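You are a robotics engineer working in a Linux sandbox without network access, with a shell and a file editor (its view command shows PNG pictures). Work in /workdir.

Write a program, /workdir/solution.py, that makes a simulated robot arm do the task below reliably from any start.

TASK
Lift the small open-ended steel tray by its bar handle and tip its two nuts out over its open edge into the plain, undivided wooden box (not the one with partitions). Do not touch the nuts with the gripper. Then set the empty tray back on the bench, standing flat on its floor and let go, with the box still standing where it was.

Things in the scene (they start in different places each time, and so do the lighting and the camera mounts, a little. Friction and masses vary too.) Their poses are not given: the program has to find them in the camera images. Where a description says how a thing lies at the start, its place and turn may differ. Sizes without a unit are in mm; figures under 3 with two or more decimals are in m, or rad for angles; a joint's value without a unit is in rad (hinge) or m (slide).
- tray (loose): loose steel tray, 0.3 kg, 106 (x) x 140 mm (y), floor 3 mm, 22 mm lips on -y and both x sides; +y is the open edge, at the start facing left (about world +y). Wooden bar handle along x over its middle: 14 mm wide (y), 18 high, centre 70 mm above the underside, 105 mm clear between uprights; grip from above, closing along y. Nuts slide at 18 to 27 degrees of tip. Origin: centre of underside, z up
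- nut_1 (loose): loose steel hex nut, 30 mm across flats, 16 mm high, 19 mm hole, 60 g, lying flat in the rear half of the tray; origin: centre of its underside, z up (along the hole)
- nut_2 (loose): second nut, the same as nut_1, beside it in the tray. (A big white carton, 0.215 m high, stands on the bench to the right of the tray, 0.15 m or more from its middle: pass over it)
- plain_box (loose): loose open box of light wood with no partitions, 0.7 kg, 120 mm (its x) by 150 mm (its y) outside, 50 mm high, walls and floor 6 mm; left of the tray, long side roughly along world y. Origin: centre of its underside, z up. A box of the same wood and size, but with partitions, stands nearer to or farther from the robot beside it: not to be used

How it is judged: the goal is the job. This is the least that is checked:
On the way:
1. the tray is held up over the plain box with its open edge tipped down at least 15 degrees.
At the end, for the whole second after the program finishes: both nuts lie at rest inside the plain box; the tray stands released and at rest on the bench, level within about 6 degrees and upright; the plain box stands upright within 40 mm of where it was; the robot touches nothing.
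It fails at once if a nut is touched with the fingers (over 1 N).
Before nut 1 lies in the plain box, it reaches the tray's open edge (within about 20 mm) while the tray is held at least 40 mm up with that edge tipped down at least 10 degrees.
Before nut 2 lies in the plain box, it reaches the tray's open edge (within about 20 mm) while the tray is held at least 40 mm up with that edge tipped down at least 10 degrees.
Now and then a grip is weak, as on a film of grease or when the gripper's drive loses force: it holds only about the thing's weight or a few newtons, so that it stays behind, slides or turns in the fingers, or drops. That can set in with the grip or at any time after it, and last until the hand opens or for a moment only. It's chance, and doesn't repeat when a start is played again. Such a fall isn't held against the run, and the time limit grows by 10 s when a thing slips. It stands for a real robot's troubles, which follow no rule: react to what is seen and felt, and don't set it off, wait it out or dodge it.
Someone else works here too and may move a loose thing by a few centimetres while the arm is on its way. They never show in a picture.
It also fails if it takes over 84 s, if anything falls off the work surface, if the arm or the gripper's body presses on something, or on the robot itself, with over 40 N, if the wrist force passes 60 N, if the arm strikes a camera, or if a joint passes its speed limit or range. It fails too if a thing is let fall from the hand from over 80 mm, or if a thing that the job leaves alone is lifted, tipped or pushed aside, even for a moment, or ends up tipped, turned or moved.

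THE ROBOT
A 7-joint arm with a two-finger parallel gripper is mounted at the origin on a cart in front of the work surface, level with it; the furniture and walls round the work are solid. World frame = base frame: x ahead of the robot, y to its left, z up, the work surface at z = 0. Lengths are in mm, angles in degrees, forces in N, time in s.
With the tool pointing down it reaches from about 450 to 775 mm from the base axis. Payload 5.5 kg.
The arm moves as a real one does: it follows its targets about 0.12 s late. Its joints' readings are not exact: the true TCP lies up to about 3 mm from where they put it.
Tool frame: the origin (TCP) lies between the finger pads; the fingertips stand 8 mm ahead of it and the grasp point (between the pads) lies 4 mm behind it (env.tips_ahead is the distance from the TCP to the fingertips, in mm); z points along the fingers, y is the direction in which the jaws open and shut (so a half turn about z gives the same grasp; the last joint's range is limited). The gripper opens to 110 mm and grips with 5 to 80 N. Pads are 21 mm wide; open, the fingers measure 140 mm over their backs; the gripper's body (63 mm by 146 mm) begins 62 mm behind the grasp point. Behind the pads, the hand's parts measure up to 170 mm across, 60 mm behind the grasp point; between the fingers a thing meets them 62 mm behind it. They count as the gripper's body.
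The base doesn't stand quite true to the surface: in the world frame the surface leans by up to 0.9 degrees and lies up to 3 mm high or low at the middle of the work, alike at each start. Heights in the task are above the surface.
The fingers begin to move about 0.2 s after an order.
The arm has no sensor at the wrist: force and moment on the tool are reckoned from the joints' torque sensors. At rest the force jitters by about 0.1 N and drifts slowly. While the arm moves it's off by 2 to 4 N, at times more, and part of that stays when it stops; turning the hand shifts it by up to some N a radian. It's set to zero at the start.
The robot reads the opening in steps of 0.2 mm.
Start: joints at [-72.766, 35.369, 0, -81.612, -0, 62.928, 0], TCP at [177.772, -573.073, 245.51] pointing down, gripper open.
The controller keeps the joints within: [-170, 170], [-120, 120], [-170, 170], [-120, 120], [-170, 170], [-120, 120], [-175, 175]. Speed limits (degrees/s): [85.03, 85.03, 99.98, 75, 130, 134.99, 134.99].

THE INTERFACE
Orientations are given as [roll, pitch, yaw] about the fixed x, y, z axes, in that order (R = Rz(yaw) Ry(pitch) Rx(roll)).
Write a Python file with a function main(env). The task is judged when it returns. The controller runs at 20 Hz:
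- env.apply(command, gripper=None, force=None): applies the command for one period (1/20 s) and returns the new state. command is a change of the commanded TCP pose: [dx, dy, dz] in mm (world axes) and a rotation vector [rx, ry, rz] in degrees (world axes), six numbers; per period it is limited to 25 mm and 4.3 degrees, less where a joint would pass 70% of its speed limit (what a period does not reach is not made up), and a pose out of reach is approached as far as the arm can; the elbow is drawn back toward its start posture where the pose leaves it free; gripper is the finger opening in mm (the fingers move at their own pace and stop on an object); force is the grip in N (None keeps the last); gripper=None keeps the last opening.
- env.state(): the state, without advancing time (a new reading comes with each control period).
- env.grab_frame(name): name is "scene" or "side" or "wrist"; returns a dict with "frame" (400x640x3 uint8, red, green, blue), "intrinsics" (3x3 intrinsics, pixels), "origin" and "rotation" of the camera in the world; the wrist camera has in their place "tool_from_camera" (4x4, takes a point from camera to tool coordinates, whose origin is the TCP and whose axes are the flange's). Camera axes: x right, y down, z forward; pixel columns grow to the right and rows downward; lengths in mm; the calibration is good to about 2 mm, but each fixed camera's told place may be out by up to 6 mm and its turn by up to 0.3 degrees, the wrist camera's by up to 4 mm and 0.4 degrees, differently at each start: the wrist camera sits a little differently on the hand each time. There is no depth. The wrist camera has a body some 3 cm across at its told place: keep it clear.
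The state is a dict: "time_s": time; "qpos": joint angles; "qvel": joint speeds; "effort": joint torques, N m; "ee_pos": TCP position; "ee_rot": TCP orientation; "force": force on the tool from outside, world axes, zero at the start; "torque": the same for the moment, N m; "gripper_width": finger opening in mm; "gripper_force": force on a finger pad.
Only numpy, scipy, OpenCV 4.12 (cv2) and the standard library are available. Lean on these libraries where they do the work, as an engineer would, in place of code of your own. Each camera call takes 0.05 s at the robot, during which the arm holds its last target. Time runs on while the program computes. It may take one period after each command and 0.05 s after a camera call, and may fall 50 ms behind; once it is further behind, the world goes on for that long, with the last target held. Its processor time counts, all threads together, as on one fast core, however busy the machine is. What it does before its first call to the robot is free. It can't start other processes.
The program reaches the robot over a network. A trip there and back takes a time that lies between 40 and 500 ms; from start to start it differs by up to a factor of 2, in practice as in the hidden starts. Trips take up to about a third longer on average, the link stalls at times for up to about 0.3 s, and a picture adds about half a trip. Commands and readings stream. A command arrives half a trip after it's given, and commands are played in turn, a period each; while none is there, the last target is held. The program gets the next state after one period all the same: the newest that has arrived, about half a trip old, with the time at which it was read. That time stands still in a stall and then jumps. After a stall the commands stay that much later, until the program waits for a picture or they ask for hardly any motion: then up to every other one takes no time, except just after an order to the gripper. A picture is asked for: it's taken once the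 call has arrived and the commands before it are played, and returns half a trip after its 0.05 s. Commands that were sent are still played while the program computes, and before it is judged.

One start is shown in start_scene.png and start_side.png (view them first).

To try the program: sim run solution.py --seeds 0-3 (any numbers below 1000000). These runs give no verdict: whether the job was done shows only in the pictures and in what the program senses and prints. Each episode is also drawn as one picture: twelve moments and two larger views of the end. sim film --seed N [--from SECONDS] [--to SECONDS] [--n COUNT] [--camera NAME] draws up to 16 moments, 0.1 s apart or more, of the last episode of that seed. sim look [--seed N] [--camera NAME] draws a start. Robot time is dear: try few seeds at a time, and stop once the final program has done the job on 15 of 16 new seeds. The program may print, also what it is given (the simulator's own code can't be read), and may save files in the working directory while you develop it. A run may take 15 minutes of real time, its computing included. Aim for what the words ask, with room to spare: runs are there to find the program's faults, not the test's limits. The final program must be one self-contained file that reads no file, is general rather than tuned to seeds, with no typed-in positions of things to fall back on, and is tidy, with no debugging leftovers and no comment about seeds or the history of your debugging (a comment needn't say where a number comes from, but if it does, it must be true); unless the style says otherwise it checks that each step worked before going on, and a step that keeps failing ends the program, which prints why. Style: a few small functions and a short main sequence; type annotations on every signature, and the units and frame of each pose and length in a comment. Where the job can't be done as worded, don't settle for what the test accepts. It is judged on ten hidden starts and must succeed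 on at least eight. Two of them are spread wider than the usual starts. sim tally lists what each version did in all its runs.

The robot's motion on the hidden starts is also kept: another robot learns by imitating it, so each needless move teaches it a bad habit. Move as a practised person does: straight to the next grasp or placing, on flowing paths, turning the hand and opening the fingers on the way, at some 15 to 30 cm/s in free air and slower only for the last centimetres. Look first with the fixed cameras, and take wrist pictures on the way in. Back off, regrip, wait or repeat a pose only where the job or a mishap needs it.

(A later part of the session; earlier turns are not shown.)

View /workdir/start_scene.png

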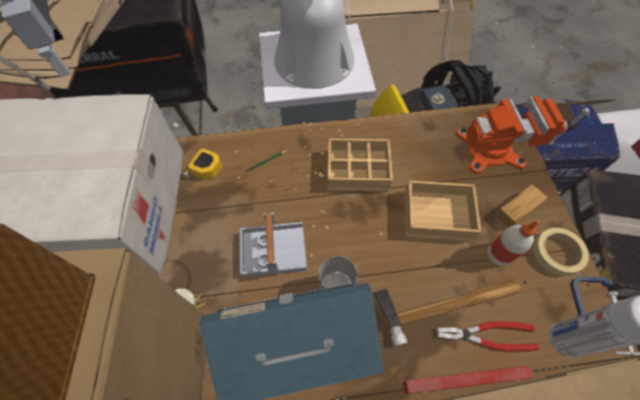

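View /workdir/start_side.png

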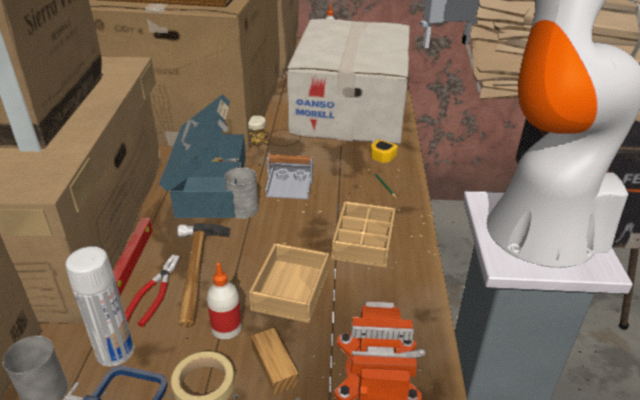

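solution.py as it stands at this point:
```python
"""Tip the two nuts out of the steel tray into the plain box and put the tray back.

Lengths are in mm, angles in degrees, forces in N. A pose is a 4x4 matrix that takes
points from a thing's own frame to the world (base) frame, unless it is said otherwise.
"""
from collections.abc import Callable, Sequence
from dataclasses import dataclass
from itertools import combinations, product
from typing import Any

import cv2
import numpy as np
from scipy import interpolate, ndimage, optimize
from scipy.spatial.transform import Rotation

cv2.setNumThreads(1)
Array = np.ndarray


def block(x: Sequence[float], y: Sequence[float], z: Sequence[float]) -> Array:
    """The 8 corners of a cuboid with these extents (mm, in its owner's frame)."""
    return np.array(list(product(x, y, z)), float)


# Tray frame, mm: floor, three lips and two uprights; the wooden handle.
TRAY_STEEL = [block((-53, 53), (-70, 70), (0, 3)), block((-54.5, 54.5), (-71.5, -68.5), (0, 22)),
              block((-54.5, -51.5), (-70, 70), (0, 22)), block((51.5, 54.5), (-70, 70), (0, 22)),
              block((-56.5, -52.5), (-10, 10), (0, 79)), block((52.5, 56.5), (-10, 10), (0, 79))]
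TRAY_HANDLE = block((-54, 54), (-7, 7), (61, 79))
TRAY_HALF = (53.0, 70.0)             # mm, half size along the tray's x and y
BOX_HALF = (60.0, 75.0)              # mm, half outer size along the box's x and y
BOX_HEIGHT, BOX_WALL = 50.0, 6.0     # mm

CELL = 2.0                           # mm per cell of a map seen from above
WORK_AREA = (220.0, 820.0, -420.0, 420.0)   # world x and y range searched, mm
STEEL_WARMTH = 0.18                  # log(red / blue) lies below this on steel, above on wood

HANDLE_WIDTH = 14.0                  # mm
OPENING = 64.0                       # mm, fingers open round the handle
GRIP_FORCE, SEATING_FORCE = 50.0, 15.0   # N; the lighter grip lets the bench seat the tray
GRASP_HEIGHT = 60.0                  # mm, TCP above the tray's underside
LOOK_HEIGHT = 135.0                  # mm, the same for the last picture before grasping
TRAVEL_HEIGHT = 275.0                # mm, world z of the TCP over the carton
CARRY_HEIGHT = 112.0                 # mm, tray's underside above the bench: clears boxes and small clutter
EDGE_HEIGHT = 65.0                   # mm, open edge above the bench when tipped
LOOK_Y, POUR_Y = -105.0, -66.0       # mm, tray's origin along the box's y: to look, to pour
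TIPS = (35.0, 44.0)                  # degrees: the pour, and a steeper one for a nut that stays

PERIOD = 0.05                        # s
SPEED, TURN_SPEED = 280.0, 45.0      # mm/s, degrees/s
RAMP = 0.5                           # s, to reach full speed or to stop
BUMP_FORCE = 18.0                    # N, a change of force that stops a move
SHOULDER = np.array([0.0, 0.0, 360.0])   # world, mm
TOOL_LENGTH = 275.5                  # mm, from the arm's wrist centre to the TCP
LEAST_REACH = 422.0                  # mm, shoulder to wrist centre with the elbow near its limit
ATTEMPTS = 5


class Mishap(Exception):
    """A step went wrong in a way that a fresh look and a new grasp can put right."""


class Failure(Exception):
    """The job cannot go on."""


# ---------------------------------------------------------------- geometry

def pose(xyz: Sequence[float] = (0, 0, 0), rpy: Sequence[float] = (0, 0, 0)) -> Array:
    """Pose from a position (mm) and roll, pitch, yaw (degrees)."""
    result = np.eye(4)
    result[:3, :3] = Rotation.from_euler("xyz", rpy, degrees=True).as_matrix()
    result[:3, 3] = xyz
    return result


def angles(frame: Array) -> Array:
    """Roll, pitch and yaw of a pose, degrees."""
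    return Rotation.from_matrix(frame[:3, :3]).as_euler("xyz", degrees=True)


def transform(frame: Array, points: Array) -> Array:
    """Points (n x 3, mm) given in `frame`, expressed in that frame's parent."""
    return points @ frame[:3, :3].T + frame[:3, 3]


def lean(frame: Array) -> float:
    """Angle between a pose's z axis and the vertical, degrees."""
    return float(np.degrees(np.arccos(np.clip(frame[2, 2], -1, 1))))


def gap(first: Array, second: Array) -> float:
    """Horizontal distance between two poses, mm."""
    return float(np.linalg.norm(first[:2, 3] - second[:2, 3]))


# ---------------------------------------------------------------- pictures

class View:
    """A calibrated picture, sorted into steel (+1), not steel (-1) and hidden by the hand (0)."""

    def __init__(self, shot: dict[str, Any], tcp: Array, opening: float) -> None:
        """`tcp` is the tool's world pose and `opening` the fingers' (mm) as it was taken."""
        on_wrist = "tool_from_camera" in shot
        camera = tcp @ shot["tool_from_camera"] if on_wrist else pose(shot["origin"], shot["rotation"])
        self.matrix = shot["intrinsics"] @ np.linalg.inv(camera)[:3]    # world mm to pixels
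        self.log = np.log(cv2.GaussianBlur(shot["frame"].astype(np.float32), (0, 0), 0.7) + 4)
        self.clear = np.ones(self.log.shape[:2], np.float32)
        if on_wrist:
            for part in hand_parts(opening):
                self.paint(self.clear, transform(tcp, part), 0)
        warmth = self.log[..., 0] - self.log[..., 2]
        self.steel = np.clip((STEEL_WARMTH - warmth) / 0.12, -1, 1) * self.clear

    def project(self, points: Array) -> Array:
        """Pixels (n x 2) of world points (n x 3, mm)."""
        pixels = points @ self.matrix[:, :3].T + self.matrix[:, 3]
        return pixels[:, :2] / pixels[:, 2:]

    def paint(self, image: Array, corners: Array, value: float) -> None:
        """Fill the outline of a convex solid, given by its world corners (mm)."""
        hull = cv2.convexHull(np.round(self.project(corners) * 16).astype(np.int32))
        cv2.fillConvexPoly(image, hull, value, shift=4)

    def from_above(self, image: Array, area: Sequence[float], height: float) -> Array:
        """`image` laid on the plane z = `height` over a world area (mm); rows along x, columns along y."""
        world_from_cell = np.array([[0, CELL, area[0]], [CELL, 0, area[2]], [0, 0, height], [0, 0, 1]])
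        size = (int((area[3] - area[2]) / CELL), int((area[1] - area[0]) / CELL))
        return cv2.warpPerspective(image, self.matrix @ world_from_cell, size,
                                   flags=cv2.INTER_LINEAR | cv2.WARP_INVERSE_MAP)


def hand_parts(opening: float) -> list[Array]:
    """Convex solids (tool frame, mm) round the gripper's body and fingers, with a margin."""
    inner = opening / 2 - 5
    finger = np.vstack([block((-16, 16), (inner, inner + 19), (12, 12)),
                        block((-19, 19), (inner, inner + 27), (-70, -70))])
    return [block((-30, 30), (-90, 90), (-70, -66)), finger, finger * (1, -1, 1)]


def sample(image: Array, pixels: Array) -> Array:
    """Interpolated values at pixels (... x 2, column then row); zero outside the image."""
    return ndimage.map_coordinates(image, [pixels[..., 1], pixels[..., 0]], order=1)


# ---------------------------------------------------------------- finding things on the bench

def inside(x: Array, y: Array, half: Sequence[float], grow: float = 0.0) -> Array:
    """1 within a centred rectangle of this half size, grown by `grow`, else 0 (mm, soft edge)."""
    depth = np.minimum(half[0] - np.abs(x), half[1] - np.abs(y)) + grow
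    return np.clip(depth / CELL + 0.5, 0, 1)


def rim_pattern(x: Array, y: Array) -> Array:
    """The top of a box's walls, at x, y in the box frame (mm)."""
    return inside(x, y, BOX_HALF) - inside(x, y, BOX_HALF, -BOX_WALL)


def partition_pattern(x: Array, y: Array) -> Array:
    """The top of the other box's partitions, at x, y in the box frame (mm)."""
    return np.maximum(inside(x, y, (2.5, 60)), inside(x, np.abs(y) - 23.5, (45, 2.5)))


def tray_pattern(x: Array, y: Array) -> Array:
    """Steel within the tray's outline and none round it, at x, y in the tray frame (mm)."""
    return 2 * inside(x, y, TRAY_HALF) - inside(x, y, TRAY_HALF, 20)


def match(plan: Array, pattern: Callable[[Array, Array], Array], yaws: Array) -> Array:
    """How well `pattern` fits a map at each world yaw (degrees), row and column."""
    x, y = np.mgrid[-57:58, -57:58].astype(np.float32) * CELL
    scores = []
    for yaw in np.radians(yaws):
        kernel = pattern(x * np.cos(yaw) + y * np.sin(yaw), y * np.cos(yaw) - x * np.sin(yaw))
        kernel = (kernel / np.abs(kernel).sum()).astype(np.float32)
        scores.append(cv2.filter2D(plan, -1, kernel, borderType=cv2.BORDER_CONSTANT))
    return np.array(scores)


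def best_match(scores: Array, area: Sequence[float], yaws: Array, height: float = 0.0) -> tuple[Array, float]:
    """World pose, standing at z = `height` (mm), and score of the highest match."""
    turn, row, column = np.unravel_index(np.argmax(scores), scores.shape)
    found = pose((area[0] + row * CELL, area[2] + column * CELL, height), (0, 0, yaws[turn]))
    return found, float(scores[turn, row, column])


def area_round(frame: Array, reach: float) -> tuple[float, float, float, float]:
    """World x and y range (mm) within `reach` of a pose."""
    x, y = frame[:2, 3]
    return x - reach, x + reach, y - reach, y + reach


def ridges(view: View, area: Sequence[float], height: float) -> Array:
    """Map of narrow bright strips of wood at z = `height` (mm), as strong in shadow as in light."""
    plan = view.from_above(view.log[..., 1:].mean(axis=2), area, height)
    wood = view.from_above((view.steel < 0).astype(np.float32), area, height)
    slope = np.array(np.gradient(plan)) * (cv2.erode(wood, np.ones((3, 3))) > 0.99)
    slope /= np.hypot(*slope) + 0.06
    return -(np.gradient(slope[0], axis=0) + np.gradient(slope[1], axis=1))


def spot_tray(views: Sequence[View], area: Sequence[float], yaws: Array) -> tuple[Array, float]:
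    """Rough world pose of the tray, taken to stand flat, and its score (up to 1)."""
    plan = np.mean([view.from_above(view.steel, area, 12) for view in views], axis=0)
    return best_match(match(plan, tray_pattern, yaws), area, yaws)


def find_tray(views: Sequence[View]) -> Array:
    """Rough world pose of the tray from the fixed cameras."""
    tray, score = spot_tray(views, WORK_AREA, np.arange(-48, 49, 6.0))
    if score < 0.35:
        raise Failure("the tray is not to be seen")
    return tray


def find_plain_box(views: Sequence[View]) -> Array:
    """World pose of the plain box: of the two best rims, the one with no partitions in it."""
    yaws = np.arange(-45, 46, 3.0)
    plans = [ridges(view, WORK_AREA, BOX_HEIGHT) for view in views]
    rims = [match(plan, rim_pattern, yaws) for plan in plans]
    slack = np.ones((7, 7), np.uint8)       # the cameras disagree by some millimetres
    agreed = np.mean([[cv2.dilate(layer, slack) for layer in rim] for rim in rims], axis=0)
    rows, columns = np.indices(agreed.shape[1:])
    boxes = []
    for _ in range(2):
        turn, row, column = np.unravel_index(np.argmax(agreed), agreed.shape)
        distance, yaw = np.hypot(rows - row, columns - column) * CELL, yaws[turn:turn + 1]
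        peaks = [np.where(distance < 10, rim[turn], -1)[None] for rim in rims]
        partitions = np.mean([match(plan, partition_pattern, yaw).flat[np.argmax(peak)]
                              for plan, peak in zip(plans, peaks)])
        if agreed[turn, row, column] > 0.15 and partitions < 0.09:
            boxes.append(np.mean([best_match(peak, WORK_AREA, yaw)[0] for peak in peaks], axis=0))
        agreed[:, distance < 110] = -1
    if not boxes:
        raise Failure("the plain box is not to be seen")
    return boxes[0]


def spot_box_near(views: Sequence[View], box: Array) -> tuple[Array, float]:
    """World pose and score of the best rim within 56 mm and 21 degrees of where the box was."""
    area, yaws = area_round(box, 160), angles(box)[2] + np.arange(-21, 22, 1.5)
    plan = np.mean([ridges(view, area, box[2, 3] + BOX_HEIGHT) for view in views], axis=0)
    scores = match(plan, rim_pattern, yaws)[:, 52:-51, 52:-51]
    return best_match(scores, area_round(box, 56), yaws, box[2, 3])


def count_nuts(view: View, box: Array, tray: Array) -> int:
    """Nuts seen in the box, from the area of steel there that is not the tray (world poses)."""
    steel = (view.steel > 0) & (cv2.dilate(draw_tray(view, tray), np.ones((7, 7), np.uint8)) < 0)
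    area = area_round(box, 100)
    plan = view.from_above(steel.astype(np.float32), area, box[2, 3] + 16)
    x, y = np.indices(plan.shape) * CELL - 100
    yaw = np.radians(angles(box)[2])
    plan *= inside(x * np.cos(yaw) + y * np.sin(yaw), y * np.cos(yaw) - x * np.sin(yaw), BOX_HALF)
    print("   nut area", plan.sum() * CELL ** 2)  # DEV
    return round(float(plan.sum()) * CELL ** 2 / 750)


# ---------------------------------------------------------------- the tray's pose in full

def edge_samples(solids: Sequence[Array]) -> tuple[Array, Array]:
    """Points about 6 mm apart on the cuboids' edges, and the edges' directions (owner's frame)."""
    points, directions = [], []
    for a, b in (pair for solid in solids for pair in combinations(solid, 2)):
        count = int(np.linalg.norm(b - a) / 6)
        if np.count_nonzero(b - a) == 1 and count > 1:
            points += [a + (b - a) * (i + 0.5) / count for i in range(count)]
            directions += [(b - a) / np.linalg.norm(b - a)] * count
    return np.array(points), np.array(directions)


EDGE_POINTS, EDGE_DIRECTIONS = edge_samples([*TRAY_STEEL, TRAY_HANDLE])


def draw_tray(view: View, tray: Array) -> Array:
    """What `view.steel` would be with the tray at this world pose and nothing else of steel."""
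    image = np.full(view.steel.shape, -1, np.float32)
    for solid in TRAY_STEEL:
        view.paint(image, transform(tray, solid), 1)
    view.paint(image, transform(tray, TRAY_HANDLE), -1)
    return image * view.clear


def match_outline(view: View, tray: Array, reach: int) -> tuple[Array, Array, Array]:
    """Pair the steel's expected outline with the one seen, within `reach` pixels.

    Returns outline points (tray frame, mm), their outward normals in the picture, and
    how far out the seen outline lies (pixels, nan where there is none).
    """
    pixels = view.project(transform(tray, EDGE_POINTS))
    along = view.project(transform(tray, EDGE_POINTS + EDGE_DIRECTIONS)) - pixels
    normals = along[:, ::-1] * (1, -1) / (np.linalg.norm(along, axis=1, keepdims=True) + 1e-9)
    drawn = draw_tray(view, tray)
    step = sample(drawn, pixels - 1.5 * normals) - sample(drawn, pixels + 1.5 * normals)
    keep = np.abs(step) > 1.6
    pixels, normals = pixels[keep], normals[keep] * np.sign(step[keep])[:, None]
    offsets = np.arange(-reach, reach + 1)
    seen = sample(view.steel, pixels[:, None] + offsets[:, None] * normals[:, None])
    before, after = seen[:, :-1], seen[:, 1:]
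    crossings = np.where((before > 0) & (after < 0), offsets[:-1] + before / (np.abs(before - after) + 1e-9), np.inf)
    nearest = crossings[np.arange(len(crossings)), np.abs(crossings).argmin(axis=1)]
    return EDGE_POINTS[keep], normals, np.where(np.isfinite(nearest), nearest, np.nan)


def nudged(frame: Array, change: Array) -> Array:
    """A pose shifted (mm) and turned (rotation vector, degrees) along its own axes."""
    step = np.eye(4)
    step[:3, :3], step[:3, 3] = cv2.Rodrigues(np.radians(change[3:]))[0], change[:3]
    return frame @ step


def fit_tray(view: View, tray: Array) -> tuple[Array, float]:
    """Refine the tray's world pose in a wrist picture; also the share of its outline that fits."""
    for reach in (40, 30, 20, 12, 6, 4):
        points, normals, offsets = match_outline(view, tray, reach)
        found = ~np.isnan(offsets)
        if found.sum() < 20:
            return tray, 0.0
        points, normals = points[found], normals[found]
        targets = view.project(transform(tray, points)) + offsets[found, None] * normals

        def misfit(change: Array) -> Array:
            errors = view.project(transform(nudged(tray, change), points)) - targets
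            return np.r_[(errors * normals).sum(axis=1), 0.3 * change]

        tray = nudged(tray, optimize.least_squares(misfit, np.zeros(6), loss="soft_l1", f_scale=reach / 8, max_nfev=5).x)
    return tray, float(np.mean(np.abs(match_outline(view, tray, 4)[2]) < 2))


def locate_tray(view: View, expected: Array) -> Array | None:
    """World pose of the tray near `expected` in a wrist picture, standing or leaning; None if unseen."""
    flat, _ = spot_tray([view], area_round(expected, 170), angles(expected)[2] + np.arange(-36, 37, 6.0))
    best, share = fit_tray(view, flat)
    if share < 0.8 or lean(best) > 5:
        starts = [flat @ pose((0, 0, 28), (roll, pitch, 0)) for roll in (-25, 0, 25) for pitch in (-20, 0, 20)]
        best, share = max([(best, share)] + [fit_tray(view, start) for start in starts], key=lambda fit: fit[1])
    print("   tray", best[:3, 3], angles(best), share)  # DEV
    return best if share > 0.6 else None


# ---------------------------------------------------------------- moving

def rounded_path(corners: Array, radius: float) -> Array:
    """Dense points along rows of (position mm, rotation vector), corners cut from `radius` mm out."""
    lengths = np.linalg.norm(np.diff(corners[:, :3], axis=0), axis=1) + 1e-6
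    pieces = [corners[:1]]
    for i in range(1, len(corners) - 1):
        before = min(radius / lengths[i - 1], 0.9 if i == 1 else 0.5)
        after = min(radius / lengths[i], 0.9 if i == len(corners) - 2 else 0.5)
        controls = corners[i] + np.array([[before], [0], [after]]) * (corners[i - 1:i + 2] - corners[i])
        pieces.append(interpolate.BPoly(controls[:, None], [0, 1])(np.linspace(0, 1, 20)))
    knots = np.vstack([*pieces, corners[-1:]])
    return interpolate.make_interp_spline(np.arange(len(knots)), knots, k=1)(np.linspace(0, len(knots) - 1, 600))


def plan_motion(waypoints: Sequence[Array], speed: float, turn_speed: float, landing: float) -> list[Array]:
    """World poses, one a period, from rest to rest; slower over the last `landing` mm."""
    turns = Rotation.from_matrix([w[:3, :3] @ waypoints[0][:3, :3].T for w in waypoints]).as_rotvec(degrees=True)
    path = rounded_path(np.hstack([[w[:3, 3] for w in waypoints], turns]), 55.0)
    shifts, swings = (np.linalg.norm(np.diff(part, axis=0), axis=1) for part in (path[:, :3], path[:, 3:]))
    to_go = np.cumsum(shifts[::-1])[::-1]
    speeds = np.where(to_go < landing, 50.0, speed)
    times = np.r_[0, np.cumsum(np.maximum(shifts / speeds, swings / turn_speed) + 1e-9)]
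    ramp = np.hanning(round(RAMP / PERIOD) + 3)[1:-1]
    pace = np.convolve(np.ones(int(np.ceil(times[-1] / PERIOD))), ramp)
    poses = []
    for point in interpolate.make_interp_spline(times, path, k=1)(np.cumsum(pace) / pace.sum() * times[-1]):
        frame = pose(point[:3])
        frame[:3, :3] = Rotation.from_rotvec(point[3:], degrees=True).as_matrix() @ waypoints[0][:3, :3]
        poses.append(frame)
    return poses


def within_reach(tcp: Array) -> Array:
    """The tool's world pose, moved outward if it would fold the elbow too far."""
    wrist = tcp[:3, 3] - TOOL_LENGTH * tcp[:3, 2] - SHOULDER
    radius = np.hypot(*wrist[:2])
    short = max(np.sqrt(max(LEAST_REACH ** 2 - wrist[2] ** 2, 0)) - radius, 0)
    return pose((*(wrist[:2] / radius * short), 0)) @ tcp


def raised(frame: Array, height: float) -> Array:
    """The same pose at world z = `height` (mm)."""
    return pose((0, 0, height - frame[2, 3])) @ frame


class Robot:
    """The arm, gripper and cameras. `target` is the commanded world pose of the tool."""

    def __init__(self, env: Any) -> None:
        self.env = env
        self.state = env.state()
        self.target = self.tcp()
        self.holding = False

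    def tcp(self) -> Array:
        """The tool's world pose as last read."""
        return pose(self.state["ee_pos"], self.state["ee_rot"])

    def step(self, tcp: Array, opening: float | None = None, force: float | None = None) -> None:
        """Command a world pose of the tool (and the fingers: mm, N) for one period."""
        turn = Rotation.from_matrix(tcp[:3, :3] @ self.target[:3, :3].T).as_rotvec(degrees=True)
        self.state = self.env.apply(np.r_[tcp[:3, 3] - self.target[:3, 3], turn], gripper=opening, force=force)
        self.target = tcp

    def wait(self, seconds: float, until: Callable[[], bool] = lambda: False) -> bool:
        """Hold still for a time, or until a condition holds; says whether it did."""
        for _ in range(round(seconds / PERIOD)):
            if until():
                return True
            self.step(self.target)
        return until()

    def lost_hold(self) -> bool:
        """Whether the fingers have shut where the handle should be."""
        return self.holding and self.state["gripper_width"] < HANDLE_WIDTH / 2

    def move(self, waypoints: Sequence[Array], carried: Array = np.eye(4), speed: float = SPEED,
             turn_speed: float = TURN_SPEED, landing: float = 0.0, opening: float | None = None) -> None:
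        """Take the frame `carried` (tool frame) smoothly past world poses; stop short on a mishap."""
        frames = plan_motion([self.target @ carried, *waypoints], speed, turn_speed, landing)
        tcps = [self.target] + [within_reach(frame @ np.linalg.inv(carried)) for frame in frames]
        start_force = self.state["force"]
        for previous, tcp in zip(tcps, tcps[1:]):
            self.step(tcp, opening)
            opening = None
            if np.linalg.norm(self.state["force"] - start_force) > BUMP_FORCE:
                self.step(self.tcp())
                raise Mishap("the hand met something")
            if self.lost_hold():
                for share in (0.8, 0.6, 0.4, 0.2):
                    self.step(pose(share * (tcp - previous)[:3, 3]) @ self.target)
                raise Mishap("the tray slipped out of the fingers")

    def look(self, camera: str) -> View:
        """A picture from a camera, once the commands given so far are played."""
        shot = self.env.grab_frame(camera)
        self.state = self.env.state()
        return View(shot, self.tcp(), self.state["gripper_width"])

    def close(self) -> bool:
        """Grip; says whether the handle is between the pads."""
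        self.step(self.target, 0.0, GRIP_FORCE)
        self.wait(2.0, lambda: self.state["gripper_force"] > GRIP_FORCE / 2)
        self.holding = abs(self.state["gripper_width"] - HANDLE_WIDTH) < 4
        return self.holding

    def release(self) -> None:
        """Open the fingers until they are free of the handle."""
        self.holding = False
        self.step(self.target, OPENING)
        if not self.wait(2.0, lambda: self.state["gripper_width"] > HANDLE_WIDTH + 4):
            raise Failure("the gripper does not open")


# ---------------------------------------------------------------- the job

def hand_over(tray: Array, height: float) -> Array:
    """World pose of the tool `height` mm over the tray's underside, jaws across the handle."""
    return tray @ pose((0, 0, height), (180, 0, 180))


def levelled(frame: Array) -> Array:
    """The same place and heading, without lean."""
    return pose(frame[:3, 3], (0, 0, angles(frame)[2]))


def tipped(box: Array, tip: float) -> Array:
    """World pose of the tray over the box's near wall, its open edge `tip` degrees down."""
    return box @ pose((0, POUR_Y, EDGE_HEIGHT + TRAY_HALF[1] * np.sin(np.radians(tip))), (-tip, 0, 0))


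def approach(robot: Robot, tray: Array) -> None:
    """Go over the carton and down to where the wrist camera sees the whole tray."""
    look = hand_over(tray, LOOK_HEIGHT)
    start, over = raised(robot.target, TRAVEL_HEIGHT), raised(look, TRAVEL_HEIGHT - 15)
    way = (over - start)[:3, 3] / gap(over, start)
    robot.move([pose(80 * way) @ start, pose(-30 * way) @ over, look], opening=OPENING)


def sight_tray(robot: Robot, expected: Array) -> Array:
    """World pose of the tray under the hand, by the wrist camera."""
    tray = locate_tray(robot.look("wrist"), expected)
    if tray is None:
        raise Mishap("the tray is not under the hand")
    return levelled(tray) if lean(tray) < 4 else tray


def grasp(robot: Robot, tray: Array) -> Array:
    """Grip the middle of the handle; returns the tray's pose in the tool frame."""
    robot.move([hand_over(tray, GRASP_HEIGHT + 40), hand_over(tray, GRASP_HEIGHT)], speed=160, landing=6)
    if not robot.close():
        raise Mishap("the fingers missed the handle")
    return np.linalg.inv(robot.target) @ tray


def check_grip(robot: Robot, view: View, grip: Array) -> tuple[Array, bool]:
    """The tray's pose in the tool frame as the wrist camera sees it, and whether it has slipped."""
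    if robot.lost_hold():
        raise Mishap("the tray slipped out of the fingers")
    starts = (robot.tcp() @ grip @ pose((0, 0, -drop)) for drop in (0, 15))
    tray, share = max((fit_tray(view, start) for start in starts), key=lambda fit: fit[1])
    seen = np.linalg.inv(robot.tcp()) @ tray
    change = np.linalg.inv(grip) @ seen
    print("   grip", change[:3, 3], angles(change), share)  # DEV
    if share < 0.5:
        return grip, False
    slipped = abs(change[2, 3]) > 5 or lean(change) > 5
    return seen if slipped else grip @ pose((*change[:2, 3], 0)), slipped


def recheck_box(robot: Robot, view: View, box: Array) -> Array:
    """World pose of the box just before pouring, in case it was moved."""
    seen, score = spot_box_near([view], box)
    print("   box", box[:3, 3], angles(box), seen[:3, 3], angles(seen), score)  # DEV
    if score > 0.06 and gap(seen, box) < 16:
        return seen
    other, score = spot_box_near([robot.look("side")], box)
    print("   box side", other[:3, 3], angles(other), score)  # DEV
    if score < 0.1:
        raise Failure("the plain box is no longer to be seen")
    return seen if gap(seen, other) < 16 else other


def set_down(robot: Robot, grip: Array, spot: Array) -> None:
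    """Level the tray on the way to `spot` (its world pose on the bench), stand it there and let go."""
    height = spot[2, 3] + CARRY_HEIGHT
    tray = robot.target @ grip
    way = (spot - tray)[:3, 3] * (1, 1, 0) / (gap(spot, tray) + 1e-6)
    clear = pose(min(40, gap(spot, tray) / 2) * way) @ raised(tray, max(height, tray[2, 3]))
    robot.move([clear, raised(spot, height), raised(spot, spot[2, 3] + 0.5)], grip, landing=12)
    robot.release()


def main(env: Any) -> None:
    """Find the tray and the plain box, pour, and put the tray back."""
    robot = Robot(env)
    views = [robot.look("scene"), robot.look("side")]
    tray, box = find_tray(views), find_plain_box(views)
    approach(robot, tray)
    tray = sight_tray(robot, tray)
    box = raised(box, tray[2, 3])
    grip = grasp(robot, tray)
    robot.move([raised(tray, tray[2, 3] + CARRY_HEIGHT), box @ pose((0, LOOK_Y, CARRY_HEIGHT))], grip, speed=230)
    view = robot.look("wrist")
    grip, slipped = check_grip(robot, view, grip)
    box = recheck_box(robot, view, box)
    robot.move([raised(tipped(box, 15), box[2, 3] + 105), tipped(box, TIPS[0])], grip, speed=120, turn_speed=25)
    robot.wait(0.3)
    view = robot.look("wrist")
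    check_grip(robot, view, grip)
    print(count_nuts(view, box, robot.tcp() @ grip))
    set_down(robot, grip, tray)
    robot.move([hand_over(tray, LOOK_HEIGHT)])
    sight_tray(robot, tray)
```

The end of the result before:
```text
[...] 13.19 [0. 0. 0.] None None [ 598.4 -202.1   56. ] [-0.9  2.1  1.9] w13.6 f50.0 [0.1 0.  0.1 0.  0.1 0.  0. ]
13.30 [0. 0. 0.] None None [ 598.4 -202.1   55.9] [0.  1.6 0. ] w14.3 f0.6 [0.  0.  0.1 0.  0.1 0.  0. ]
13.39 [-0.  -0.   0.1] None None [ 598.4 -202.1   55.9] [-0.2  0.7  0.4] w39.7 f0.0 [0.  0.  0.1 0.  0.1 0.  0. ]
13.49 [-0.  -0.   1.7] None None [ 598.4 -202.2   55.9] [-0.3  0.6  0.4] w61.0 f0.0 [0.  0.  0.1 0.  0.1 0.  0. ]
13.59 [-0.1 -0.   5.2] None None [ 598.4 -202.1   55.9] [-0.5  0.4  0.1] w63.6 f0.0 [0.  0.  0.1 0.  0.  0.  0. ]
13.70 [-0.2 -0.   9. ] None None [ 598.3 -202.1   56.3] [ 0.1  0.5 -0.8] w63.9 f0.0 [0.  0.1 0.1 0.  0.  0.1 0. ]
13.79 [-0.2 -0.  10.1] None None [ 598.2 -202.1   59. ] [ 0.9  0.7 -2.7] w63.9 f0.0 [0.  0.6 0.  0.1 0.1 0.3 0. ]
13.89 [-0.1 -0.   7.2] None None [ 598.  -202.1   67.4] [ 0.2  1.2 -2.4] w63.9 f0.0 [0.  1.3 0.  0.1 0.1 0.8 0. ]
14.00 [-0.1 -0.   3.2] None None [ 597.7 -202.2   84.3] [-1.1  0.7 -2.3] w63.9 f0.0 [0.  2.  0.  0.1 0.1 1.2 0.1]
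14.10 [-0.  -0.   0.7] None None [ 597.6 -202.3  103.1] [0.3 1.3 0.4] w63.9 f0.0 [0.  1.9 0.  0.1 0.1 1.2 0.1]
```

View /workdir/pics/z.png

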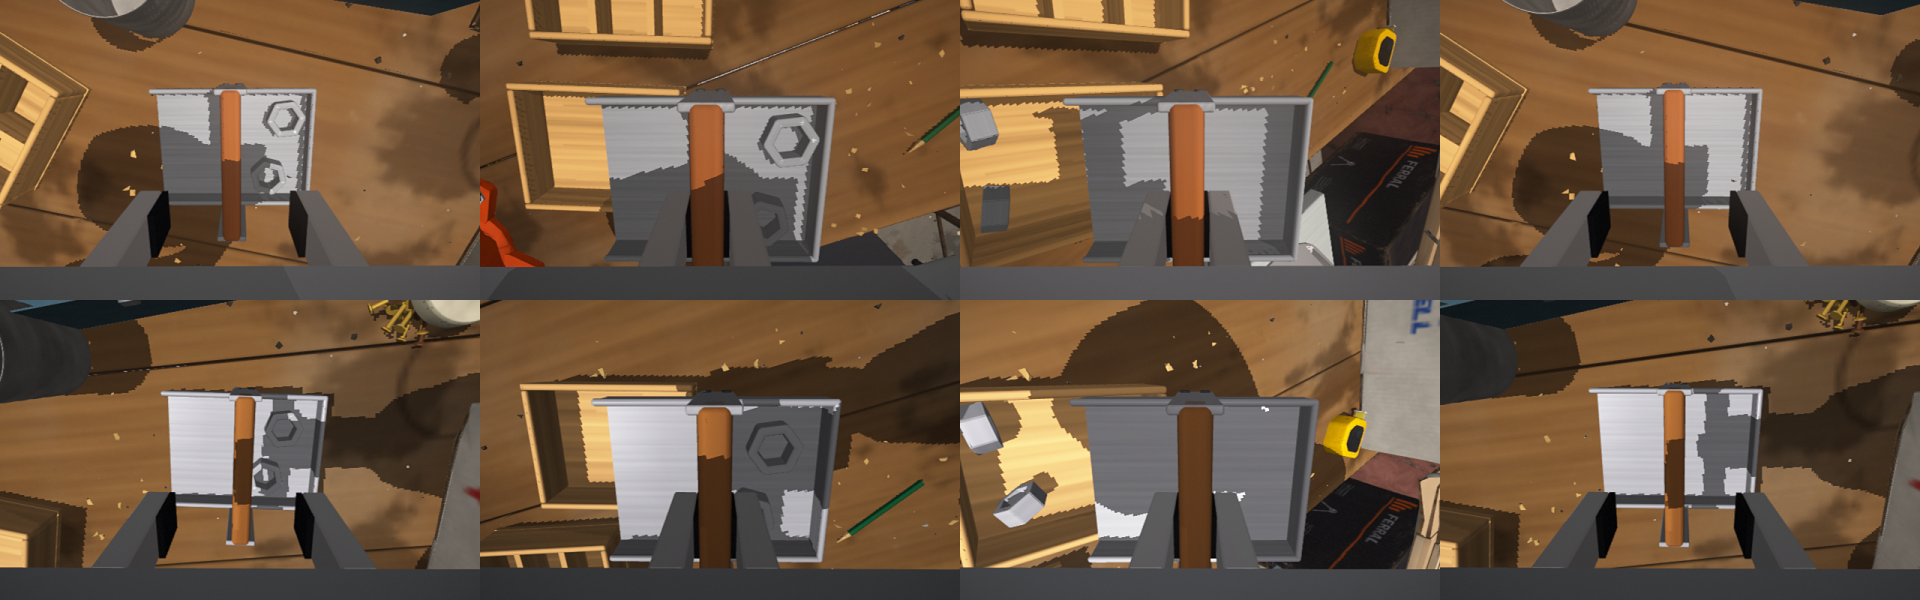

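```bash
cd /workdir; python3 - <<'E'
src=open('solution.py').read()
def rep(a,b):
    global src
    assert src.count(a)==1,a
    src=src.replace(a,b)
def between(a,b,new):
    global src
    i=src.index(a); j=src.index(b,i) if b else len(src); src=src[:i]+new+src[j:]
rep('from dataclasses import dataclass\n','from dataclasses import dataclass\n')
rep('-105.0, -66.0 ','-105.0, -69.0 ')
rep('(35.0, 44.0)','(33.0, 42.0)')
rep('RAMP = 0.5                           # s, to reach full speed or to stop\n','RAMP = 0.45                          # s, to reach full speed or to stop\nSETTLE = 0.15                        # s, for the arm to catch up before a wrist picture\n')
between('    print("   nut area"','# ------','''    areas = cv2.connectedComponentsWithStats((plan > 0.5).astype(np.uint8))[2][1:, cv2.CC_STAT_AREA] * CELL ** 2
    print("   nut areas", areas)  # DEV
    return int(np.sum(areas > 100) + np.sum(areas > 1050))      # mm^2: part of a nut; two that touch


''')
rep('"""Nuts seen in the box, from the area of steel there that is not the tray (world poses)."""','"""Nuts seen in the box: the patches of steel there that are not the tray (world poses)."""')
between('    speeds = np.where(to_go','        frame = pose(point','''    speeds = np.where(to_go < landing, 60.0, speed)
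    times = np.r_[0, np.cumsum(np.hypot(shifts / speeds, swings / turn_speed) + 1e-9)]
    ticks = np.linspace(0, times[-1], int(np.ceil(times[-1] / PERIOD)) + 1)
    travelled = np.r_[0, np.cumsum(np.hypot(shifts, swings) + 1e-9)]
    ramp = np.hanning(round(RAMP / PERIOD) + 3)[1:-1]
    pace = np.convolve(np.diff(np.interp(ticks, times, travelled)), ramp / ramp.sum())
    poses = []
    for point in interpolate.make_interp_spline(travelled, path, k=1)(np.cumsum(pace)):
''')
between('    def lost_hold','',"""    def check_hold(self) -> None:
        \"\"\"Raise a Mishap if the fingers have shut where the handle should be.\"\"\"
        if self.holding and self.state["gripper_width"] < HANDLE_WIDTH / 2:
            raise Mishap("the tray slipped out of the fingers")

    def grip_is_firm(self) -> bool:
        \"\"\"Whether the pads press with about the force ordered.\"\"\"
        return self.state["gripper_force"] > GRIP_FORCE / 2

    def move(self, waypoints: Sequence[Array], carried: Array = np.eye(4), speed: float = SPEED,
             turn_speed: float = TURN_SPEED, landing: float = 0.0, opening: float | None = None,
             ending: tuple[float, float] | None = None) -> bool:
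        \"\"\"Take the frame `carried` (tool frame) smoothly past world poses; False if it met something.

        `opening` (mm) is ordered at the start, `ending` (opening mm, force N) just before the end.
        \"\"\"
        frames = plan_motion([self.target @ carried, *waypoints], speed, turn_speed, landing)
        orders = {0: (opening, None), len(frames) - 4: ending or (None, None)}
        start_force = self.state["force"]
        for i, frame in enumerate(frames):
            previous = self.target
            self.step(within_reach(frame @ np.linalg.inv(carried)), *orders.get(i, ()))
            if np.linalg.norm(self.state["force"] - start_force) > BUMP_FORCE:
                self.step(self.tcp())
                return False
            if self.holding and self.state["gripper_width"] < HANDLE_WIDTH / 2:
                shift = (self.target - previous)[:3, 3]
                for share in (0.75, 0.5, 0.25):
                    self.step(pose(share * shift) @ self.target)
                self.check_hold()
        return True

    def look(self, camera: str) -> View:
        \"\"\"A picture from a camera, once the commands given so far are played.\"\"\"
        if camera == "wrist":
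            self.wait(SETTLE)
        shot = self.env.grab_frame(camera)
        self.state = self.env.state()
        if np.linalg.norm((self.tcp() - self.target)[:3, 3]) > 3:      # the controller cut a command short
            self.target = self.tcp()
        self.check_hold()
        return View(shot, self.tcp(), self.state["gripper_width"])

    def release(self) -> None:
        \"\"\"Open the fingers until they are free of the handle.\"\"\"
        self.holding = False
        self.step(self.target, OPENING, GRIP_FORCE)
        if not self.wait(2.0, lambda: self.state["gripper_width"] > HANDLE_WIDTH + 4):
            raise Failure("the gripper does not open")


# ---------------------------------------------------------------- the job

@dataclass
class Job:
    \"\"\"What is known of the things (world poses, mm) and how far the work has come.\"\"\"
    tray: Array                     # where the tray was last seen or left
    box: Array
    spot: Array | None = None       # where the tray first stood when it was gripped
    grip: Array | None = None       # the tray in the tool frame
    nuts: int | None = None         # seen in the box after pouring


def hand_over(tray: Array, height: float) -> Array:
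    \"\"\"World pose of the tool `height` mm over the tray's underside, jaws across the handle.\"\"\"
    return tray @ pose((0, 0, height), (180, 0, 180))


def levelled(frame: Array) -> Array:
    \"\"\"The same place and heading, without lean.\"\"\"
    return pose(frame[:3, 3], (0, 0, angles(frame)[2]))


def towards(start: Array, goal: Array, distance: float) -> Array:
    \"\"\"The pose `start`, moved horizontally `distance` mm towards `goal`.\"\"\"
    return pose((goal - start)[:3, 3] * (1, 1, 0) * distance / (gap(start, goal) + 1e-6)) @ start


def tipped(box: Array, tip: float) -> Array:
    \"\"\"World pose of the tray over the box's near wall, its open edge `tip` degrees down.\"\"\"
    return box @ pose((0, POUR_Y, EDGE_HEIGHT + TRAY_HALF[1] * np.sin(np.radians(tip))), (-tip, 0, 0))


def clear_of_box(spot: Array, box: Array) -> Array:
    \"\"\"The tray's place on the bench (world pose), shifted if the box has come to stand on it.\"\"\"
    def footprint(frame: Array, half: Sequence[float]) -> tuple:
        return tuple(frame[:2, 3]), (2 * half[0] + 8, 2 * half[1] + 8), angles(frame)[2]

    while cv2.rotatedRectangleIntersection(footprint(spot, TRAY_HALF), footprint(box, BOX_HALF))[0]:
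        spot = pose((0, -4, 0)) @ spot
    return spot


def approach(robot: Robot, tray: Array) -> None:
    \"\"\"Go over the carton and down to where the wrist camera sees the whole tray.\"\"\"
    look = hand_over(tray, LOOK_HEIGHT)
    start, over = raised(robot.target, TRAVEL_HEIGHT), raised(look, TRAVEL_HEIGHT - 15)
    if not robot.move([towards(start, over, 80), towards(over, start, 30), look], opening=OPENING):
        raise Failure("the arm met something on its way to the tray")


def sight_tray(robot: Robot, expected: Array) -> Array:
    \"\"\"World pose of the tray under the hand; the fixed cameras help if it is not there.\"\"\"
    tray = locate_tray(robot.look("wrist"), expected)
    if tray is None:
        robot.move([raised(robot.target, SEARCH_HEIGHT)])
        expected = find_tray([robot.look("scene"), robot.look("side")])
        robot.move([hand_over(expected, SEARCH_HEIGHT)])
        tray = locate_tray(robot.look("wrist"), expected)
    if tray is None or lean(tray) > 50:
        raise Failure("the tray is not to be seen with its handle up")
    return levelled(tray) if lean(tray) < 4 else tray


def grasp(robot: Robot, job: Job) -> None:
    \"\"\"Grip the middle of the handle.\"\"\"
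    way_in = [hand_over(job.tray, GRASP_HEIGHT + 45), hand_over(job.tray, GRASP_HEIGHT)]
    if not robot.move(way_in, speed=170, landing=8, ending=(0.0, GRIP_FORCE)):
        raise Mishap("the fingers met something on the way to the handle")
    robot.wait(1.5, lambda: robot.state["gripper_width"] < HANDLE_WIDTH + 2)
    if not robot.wait(0.2, robot.grip_is_firm) or abs(robot.state["gripper_width"] - HANDLE_WIDTH) > 3:
        raise Mishap("the fingers have no firm hold of the handle")
    robot.holding = True
    job.grip = np.linalg.inv(robot.target) @ job.tray
    if job.spot is None:
        job.spot, job.box = job.tray, raised(job.box, job.tray[2, 3])


def check_grip(robot: Robot, job: Job, view: View) -> bool:
    \"\"\"Update the tray's pose in the hand from a wrist picture; False if the grip is giving way.\"\"\"
    starts = (robot.tcp() @ job.grip @ pose((0, 0, -drop)) for drop in (0, 15))
    tray, share = max((fit_tray(view, start) for start in starts), key=lambda fit: fit[1])
    change = np.linalg.inv(robot.tcp() @ job.grip) @ tray
    print("   grip", change[:3, 3], angles(change), share, robot.state["gripper_force"])  # DEV
    slipped = share > 0.45 and (abs(change[2, 3]) > 4 or lean(change) > 5)
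    if share > 0.45:
        job.grip = job.grip @ (change if slipped else pose((*change[:2, 3], 0)))
    return not slipped and robot.grip_is_firm()


def recheck_box(robot: Robot, job: Job, view: View) -> bool:
    \"\"\"Update the box's pose just before pouring, as it may have been moved; False if unseen.\"\"\"
    seen, score = spot_box_near(view, job.box)
    print("   box", job.box[:3, 3], angles(job.box), seen[:3, 3], angles(seen), score)  # DEV
    if score < 0.1 or gap(seen, job.box) > 16:
        second, score = spot_box_near(robot.look("side"), job.box)
        print("   box side", second[:3, 3], angles(second), score)  # DEV
        seen = seen if gap(seen, second) < 16 else second
    if score >= 0.1:
        job.box = seen
    return score >= 0.1


def lifted(job: Job) -> Array:
    \"\"\"World pose of the tray, level at carrying height straight above where it lay.\"\"\"
    return raised(levelled(job.tray), job.spot[2, 3] + CARRY_HEIGHT)


def carry_to_box(robot: Robot, job: Job) -> bool:
    \"\"\"Bring the tray up to the box; True if the grip and the box are fit for pouring.\"\"\"
    if not robot.move([lifted(job), job.box @ pose((0, LOOK_Y, CARRY_HEIGHT))], job.grip, speed=240):
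        return False
    view = robot.look("wrist")
    return check_grip(robot, job, view) and recheck_box(robot, job, view)


def pour(robot: Robot, job: Job) -> None:
    \"\"\"Tip the tray until both nuts are seen in the box; `job.nuts` stays None if it did not tip.\"\"\"
    way_in = [raised(tipped(job.box, 14), job.box[2, 3] + CARRY_HEIGHT - 7)]
    for tip in TIPS:
        if not robot.move([*way_in, tipped(job.box, tip)], job.grip, speed=150, turn_speed=28):
            return
        robot.wait(0.3)
        view = robot.look("wrist")
        firm = check_grip(robot, job, view)
        nuts = count_nuts(view, job.box, robot.tcp() @ job.grip)
        if nuts >= 2 or (firm and tip == TIPS[-1]):
            job.nuts = nuts
        if nuts >= 2 or not firm:
            return
        way_in = []


def put_back(robot: Robot, job: Job) -> None:
    \"\"\"Level the tray, stand it on the bench where it was, let go and lift the hand clear.\"\"\"
    spot, tray = clear_of_box(job.spot, job.box), robot.target @ job.grip
    height = spot[2, 3] + CARRY_HEIGHT
    level = raised(levelled(towards(tray, spot, min(70, gap(tray, spot) / 2))), height)
    first = level if tray[2, 3] > height - 25 else lifted(job)
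    robot.move([first, raised(spot, height), spot], job.grip, landing=14, ending=(0.0, SEATING_FORCE))
    if (robot.target @ job.grip)[2, 3] > spot[2, 3] + 40:
        raise Failure("something is in the tray's way to the bench")
    robot.release()
    job.tray = spot
    robot.move([hand_over(levelled(robot.target @ job.grip), LOOK_HEIGHT)])


def back_off(robot: Robot, job: Job) -> None:
    \"\"\"After a mishap, open the hand and rise to look down on where the tray should be.\"\"\"
    height = job.tray[2, 3] + LOOK_HEIGHT
    if robot.holding:
        job.tray, height = raised(levelled(robot.lost_at @ job.grip), job.spot[2, 3]), SEARCH_HEIGHT
    robot.release()
    look = raised(hand_over(levelled(job.tray), 0), height)
    robot.move([robot.target @ pose((0, 0, -min(40, max(height - robot.target[2, 3], 1)))), look])


def work(robot: Robot) -> int:
    \"\"\"Do the job, starting afresh from a look after each mishap; returns the nuts seen in the box.\"\"\"
    views = [robot.look("scene"), robot.look("side")]
    job = Job(find_tray(views), find_plain_box(views))
    approach(robot, job.tray)
    job.tray = sight_tray(robot, job.tray)
    for _ in range(ATTEMPTS):
        try:
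            grasp(robot, job)
            if job.nuts is None and carry_to_box(robot, job):
                pour(robot, job)
            put_back(robot, job)
        except Mishap as mishap:
            print(f"Mishap: {mishap}.")
            back_off(robot, job)
        job.tray = sight_tray(robot, job.tray)
        if job.nuts is not None and lean(job.tray) < 4 and job.tray[2, 3] < job.spot[2, 3] + 12:
            return job.nuts
    raise Failure(f"the tray was not emptied and put back in {ATTEMPTS} attempts")


def main(env: Any) -> None:
    \"\"\"Run the job and say how it ended.\"\"\"
    try:
        nuts = work(Robot(env))
        print(f"{'Done' if nuts >= 2 else 'Not done'}: {nuts} nuts seen in the box; the tray stands on the bench.")
    except Failure as failure:
        print(f"Stopped: {failure}.")
""")
rep('''        self.holding = False

    def tcp''','''        self.holding = False
        self.lost_at = self.target      # the tool's world pose when the handle was last felt

    def tcp''')
rep('''        self.target = tcp

''','''        self.target = tcp
        if self.state["gripper_width"] > HANDLE_WIDTH / 2:
            self.lost_at = self.tcp()

''')
rep('TRAVEL_HEIGHT = 275.0 ','SEARCH_HEIGHT = 200.0                # mm, world z of the TCP to look for a tray that fell\nTRAVEL_HEIGHT = 275.0 ')
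rep('def spot_box_near(views: Sequence[View], box','def spot_box_near(view: View, box')
rep('np.mean([ridges(view, area, box[2, 3] + BOX_HEIGHT) for view in views], axis=0)','ridges(view, area, box[2, 3] + BOX_HEIGHT)')
open('solution.py','w').write(src)
E
cat solution.py logger.py > dev.py; sim run dev.py --seeds 3-8
```

```text
seed 3: ran (17.16 s, 0.65 s of it while the program computed)
  peaks (forces smoothed over 0.04 s; joint_speed as a share of its limit): {'wrist_N': 7.18, 'joint_speed': 0.68}
  printed:
      shot scene 0.26
      shot side 0.62
      shot wrist 4.55
       tray [ 523.1 -231.2   -0.5] [ -0.5   0.6 -16.1] 0.9375
      shot wrist 8.63
       grip [-0.5  0.4  1.4] [ 0.1  0.1 -0. ] 0.8089887640449438 49.96602237224579
       box [476.  112.   -0.5] [ 0.  0. 15.] [478.  114.   -0.5] [ 0.  0. 15.] 0.2660154700279236
      shot wrist 11.26
       grip [-0.   0.7  1.7] [ 0.6  0.2 -0.1] 0.8295454545454546 50.0060498714447
       nut areas [576. 528.]
      shot wrist 15.71
       tray [ 523.4 -232.2    0.5] [ -0.4   1.3 -16.4] 0.8994413407821229
    Done: 2 nuts seen in the box; the tray stands on the bench.
    data/run_1799214199396746100.pkl
seed 4: ran (17.52 s, 0.68 s of it while the program computed)
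  peaks (forces smoothed over 0.04 s; joint_speed as a share of its limit): {'wrist_N': 7.23, 'joint_speed': 0.65}
  printed:
      shot scene 0.28
      shot side 0.66
      shot wrist 5.0
       tray [484.8 -80.8  -6.9] [ -0.4   1.  -23.2] 0.9212962962962963
      shot wrist 9.02
       grip [-0.5  0.3  1.3] [-0.1  0.4  0.1] 0.8068181818181818 49.98093366622925
       box [388.  213.   -6.9] [ 0.  0. 12.] [392.  211.   -6.9] [ 0.  0. 12.] 0.27554982900619507
      shot wrist 11.67
       grip [-0.   1.3  1.7] [1.  0.4 0.1] 0.8089887640449438 50.022969245910645
       nut areas [592. 600.   8.]
      shot wrist 16.05
       tray [484.4 -82.1  -6.5] [ -0.3   0.9 -23.1] 0.9644970414201184
    Done: 2 nuts seen in the box; the tray stands on the bench.
    data/run_1799214199096222932.pkl
seed 5: ran (16.7 s, 0.68 s of it while the program computed)
  peaks (forces smoothed over 0.04 s; joint_speed as a share of its limit): {'wrist_N': 6.24, 'joint_speed': 0.61}
  printed:
      shot scene 0.28
      shot side 0.63
      shot wrist 4.93
       tray [ 505.6 -198.4   -4. ] [-0.6  1.2 -2.8] 0.958974358974359
      shot wrist 8.59
       grip [-0.8 -0.9  1.3] [-0.4  0.4 -0.2] 0.8117647058823529 49.98170614242554
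       box [559.  67.  -4.] [0. 0. 9.] [565.  63.  -4.] [0. 0. 9.] 0.25011634826660156
      shot wrist 11.24
       grip [0.3 1.1 1.5] [ 0.6  0.5 -0.3] 0.7954545454545454 50.00743210315704
       nut areas [432. 516.]
      shot wrist 15.23
       tray [ 505.8 -199.6   -3.8] [-0.5  1.2 -3.1] 0.949438202247191
    Done: 2 nuts seen in the box; the tray stands on the bench.
    data/run_1799214197658399240.pkl
seed 6: ran (17.44 s, 0.68 s of it while the program computed)
  peaks (forces smoothed over 0.04 s; joint_speed as a share of its limit): {'wrist_N': 6.58, 'joint_speed': 0.65}
  printed:
      shot scene 0.24
      shot side 0.58
      shot wrist 4.88
       tray [ 545.9 -288.     2. ] [-0.3  0.2  2.5] 0.94
      shot wrist 8.9
       grip [-0.8 -0.8  1.3] [-0.1  0.3  0.1] 0.8202247191011236 49.97371852397919
       box [512.  99.   2.] [0. 0. 9.] [514.  93.   2.] [ 0.   0.  10.5] 0.27676084637641907
      shot wrist 11.52
       grip [0.  0.7 1.7] [0.5 0.4 0.1] 0.8181818181818182 50.00183343887329
       nut areas [704. 564.]
      shot wrist 15.98
       tray [ 546.2 -288.7    2.4] [-0.4  1.6  2.4] 0.9081081081081082
    Done: 2 nuts seen in the box; the tray stands on the bench.
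    data/run_1799214197703733897.pkl
seed 7: ran (16.66 s, 0.55 s of it while the program computed)
  peaks (forces smoothed over 0.04 s; joint_speed as a share of its limit): {'wrist_N': 6.01, 'joint_speed': 0.67}
  printed:
      shot scene 0.2
      shot side 0.47
      shot wrist 4.81
       tray [ 551.5 -155.2   -2.5] [-0.5  1.6  5.5] 0.9470899470899471
      shot wrist 8.35
       grip [-0.5  1.3  1.2] [-0.3  1.1  0.1] 0.7840909090909091 49.96776580810547
       box [472.  150.   -2.5] [0. 0. 0.] [472.  146.   -2.5] [0. 0. 0.] 0.271415114402771
      shot wrist 10.89
       grip [0.  0.9 1.8] [0.4 0.5 0.1] 0.8068181818181818 50.00373423099518
       nut areas [568. 612.   4.]
      shot wrist 15.22
       tray [ 552.  -156.4   -2.4] [-0.5  1.6  5.8] 0.90625
    Done: 2 nuts seen in the box; the tray stands on the bench.
    data/run_1799214211735768366.pkl
seed 8: ran (17.35 s, 0.65 s of it while the program computed)
  peaks (forces smoothed over 0.04 s; joint_speed as a share of its limit): {'wrist_N': 5.83, 'joint_speed': 0.7}
  printed:
      shot scene 0.29
      shot side 0.65
      shot wrist 5.33
       tray [ 505.8 -140.5   -2.5] [-0.6  1.4 12.5] 0.9234449760765551
      shot wrist 9.03
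       grip [-0.8  1.3  1.7] [-0.5  0.9 -0.1] 0.7764705882352941 49.964452385902405
       box [416.  131.   -2.5] [0. 0. 0.] [416.  135.   -2.5] [0. 0. 0.] 0.25663208961486816
      shot wrist 11.84
       grip [-0.1  0.8  1.5] [ 0.2  0.9 -0.3] 0.8181818181818182 50.003557205200195
       nut areas [684. 544.]
      shot wrist 15.89
       tray [ 506.2 -139.8   -2.1] [-0.5  1.5 12.1] 0.9408602150537635
    Done: 2 nuts seen in the box; the tray stands on the bench.
    data/run_1799214213641676136.pkl
seed 3 drawn, picture: /workdir/pics/film_15_3.png
seed 4 drawn, picture: /workdir/pics/film_15_4.png
seed 5 drawn, picture: /workdir/pics/film_15_5.png
seed 6 drawn, picture: /workdir/pics/film_15_6.png
seed 7 drawn, picture: /workdir/pics/film_15_7.png
seed 8 drawn, picture: /workdir/pics/film_15_8.png
6 run
```

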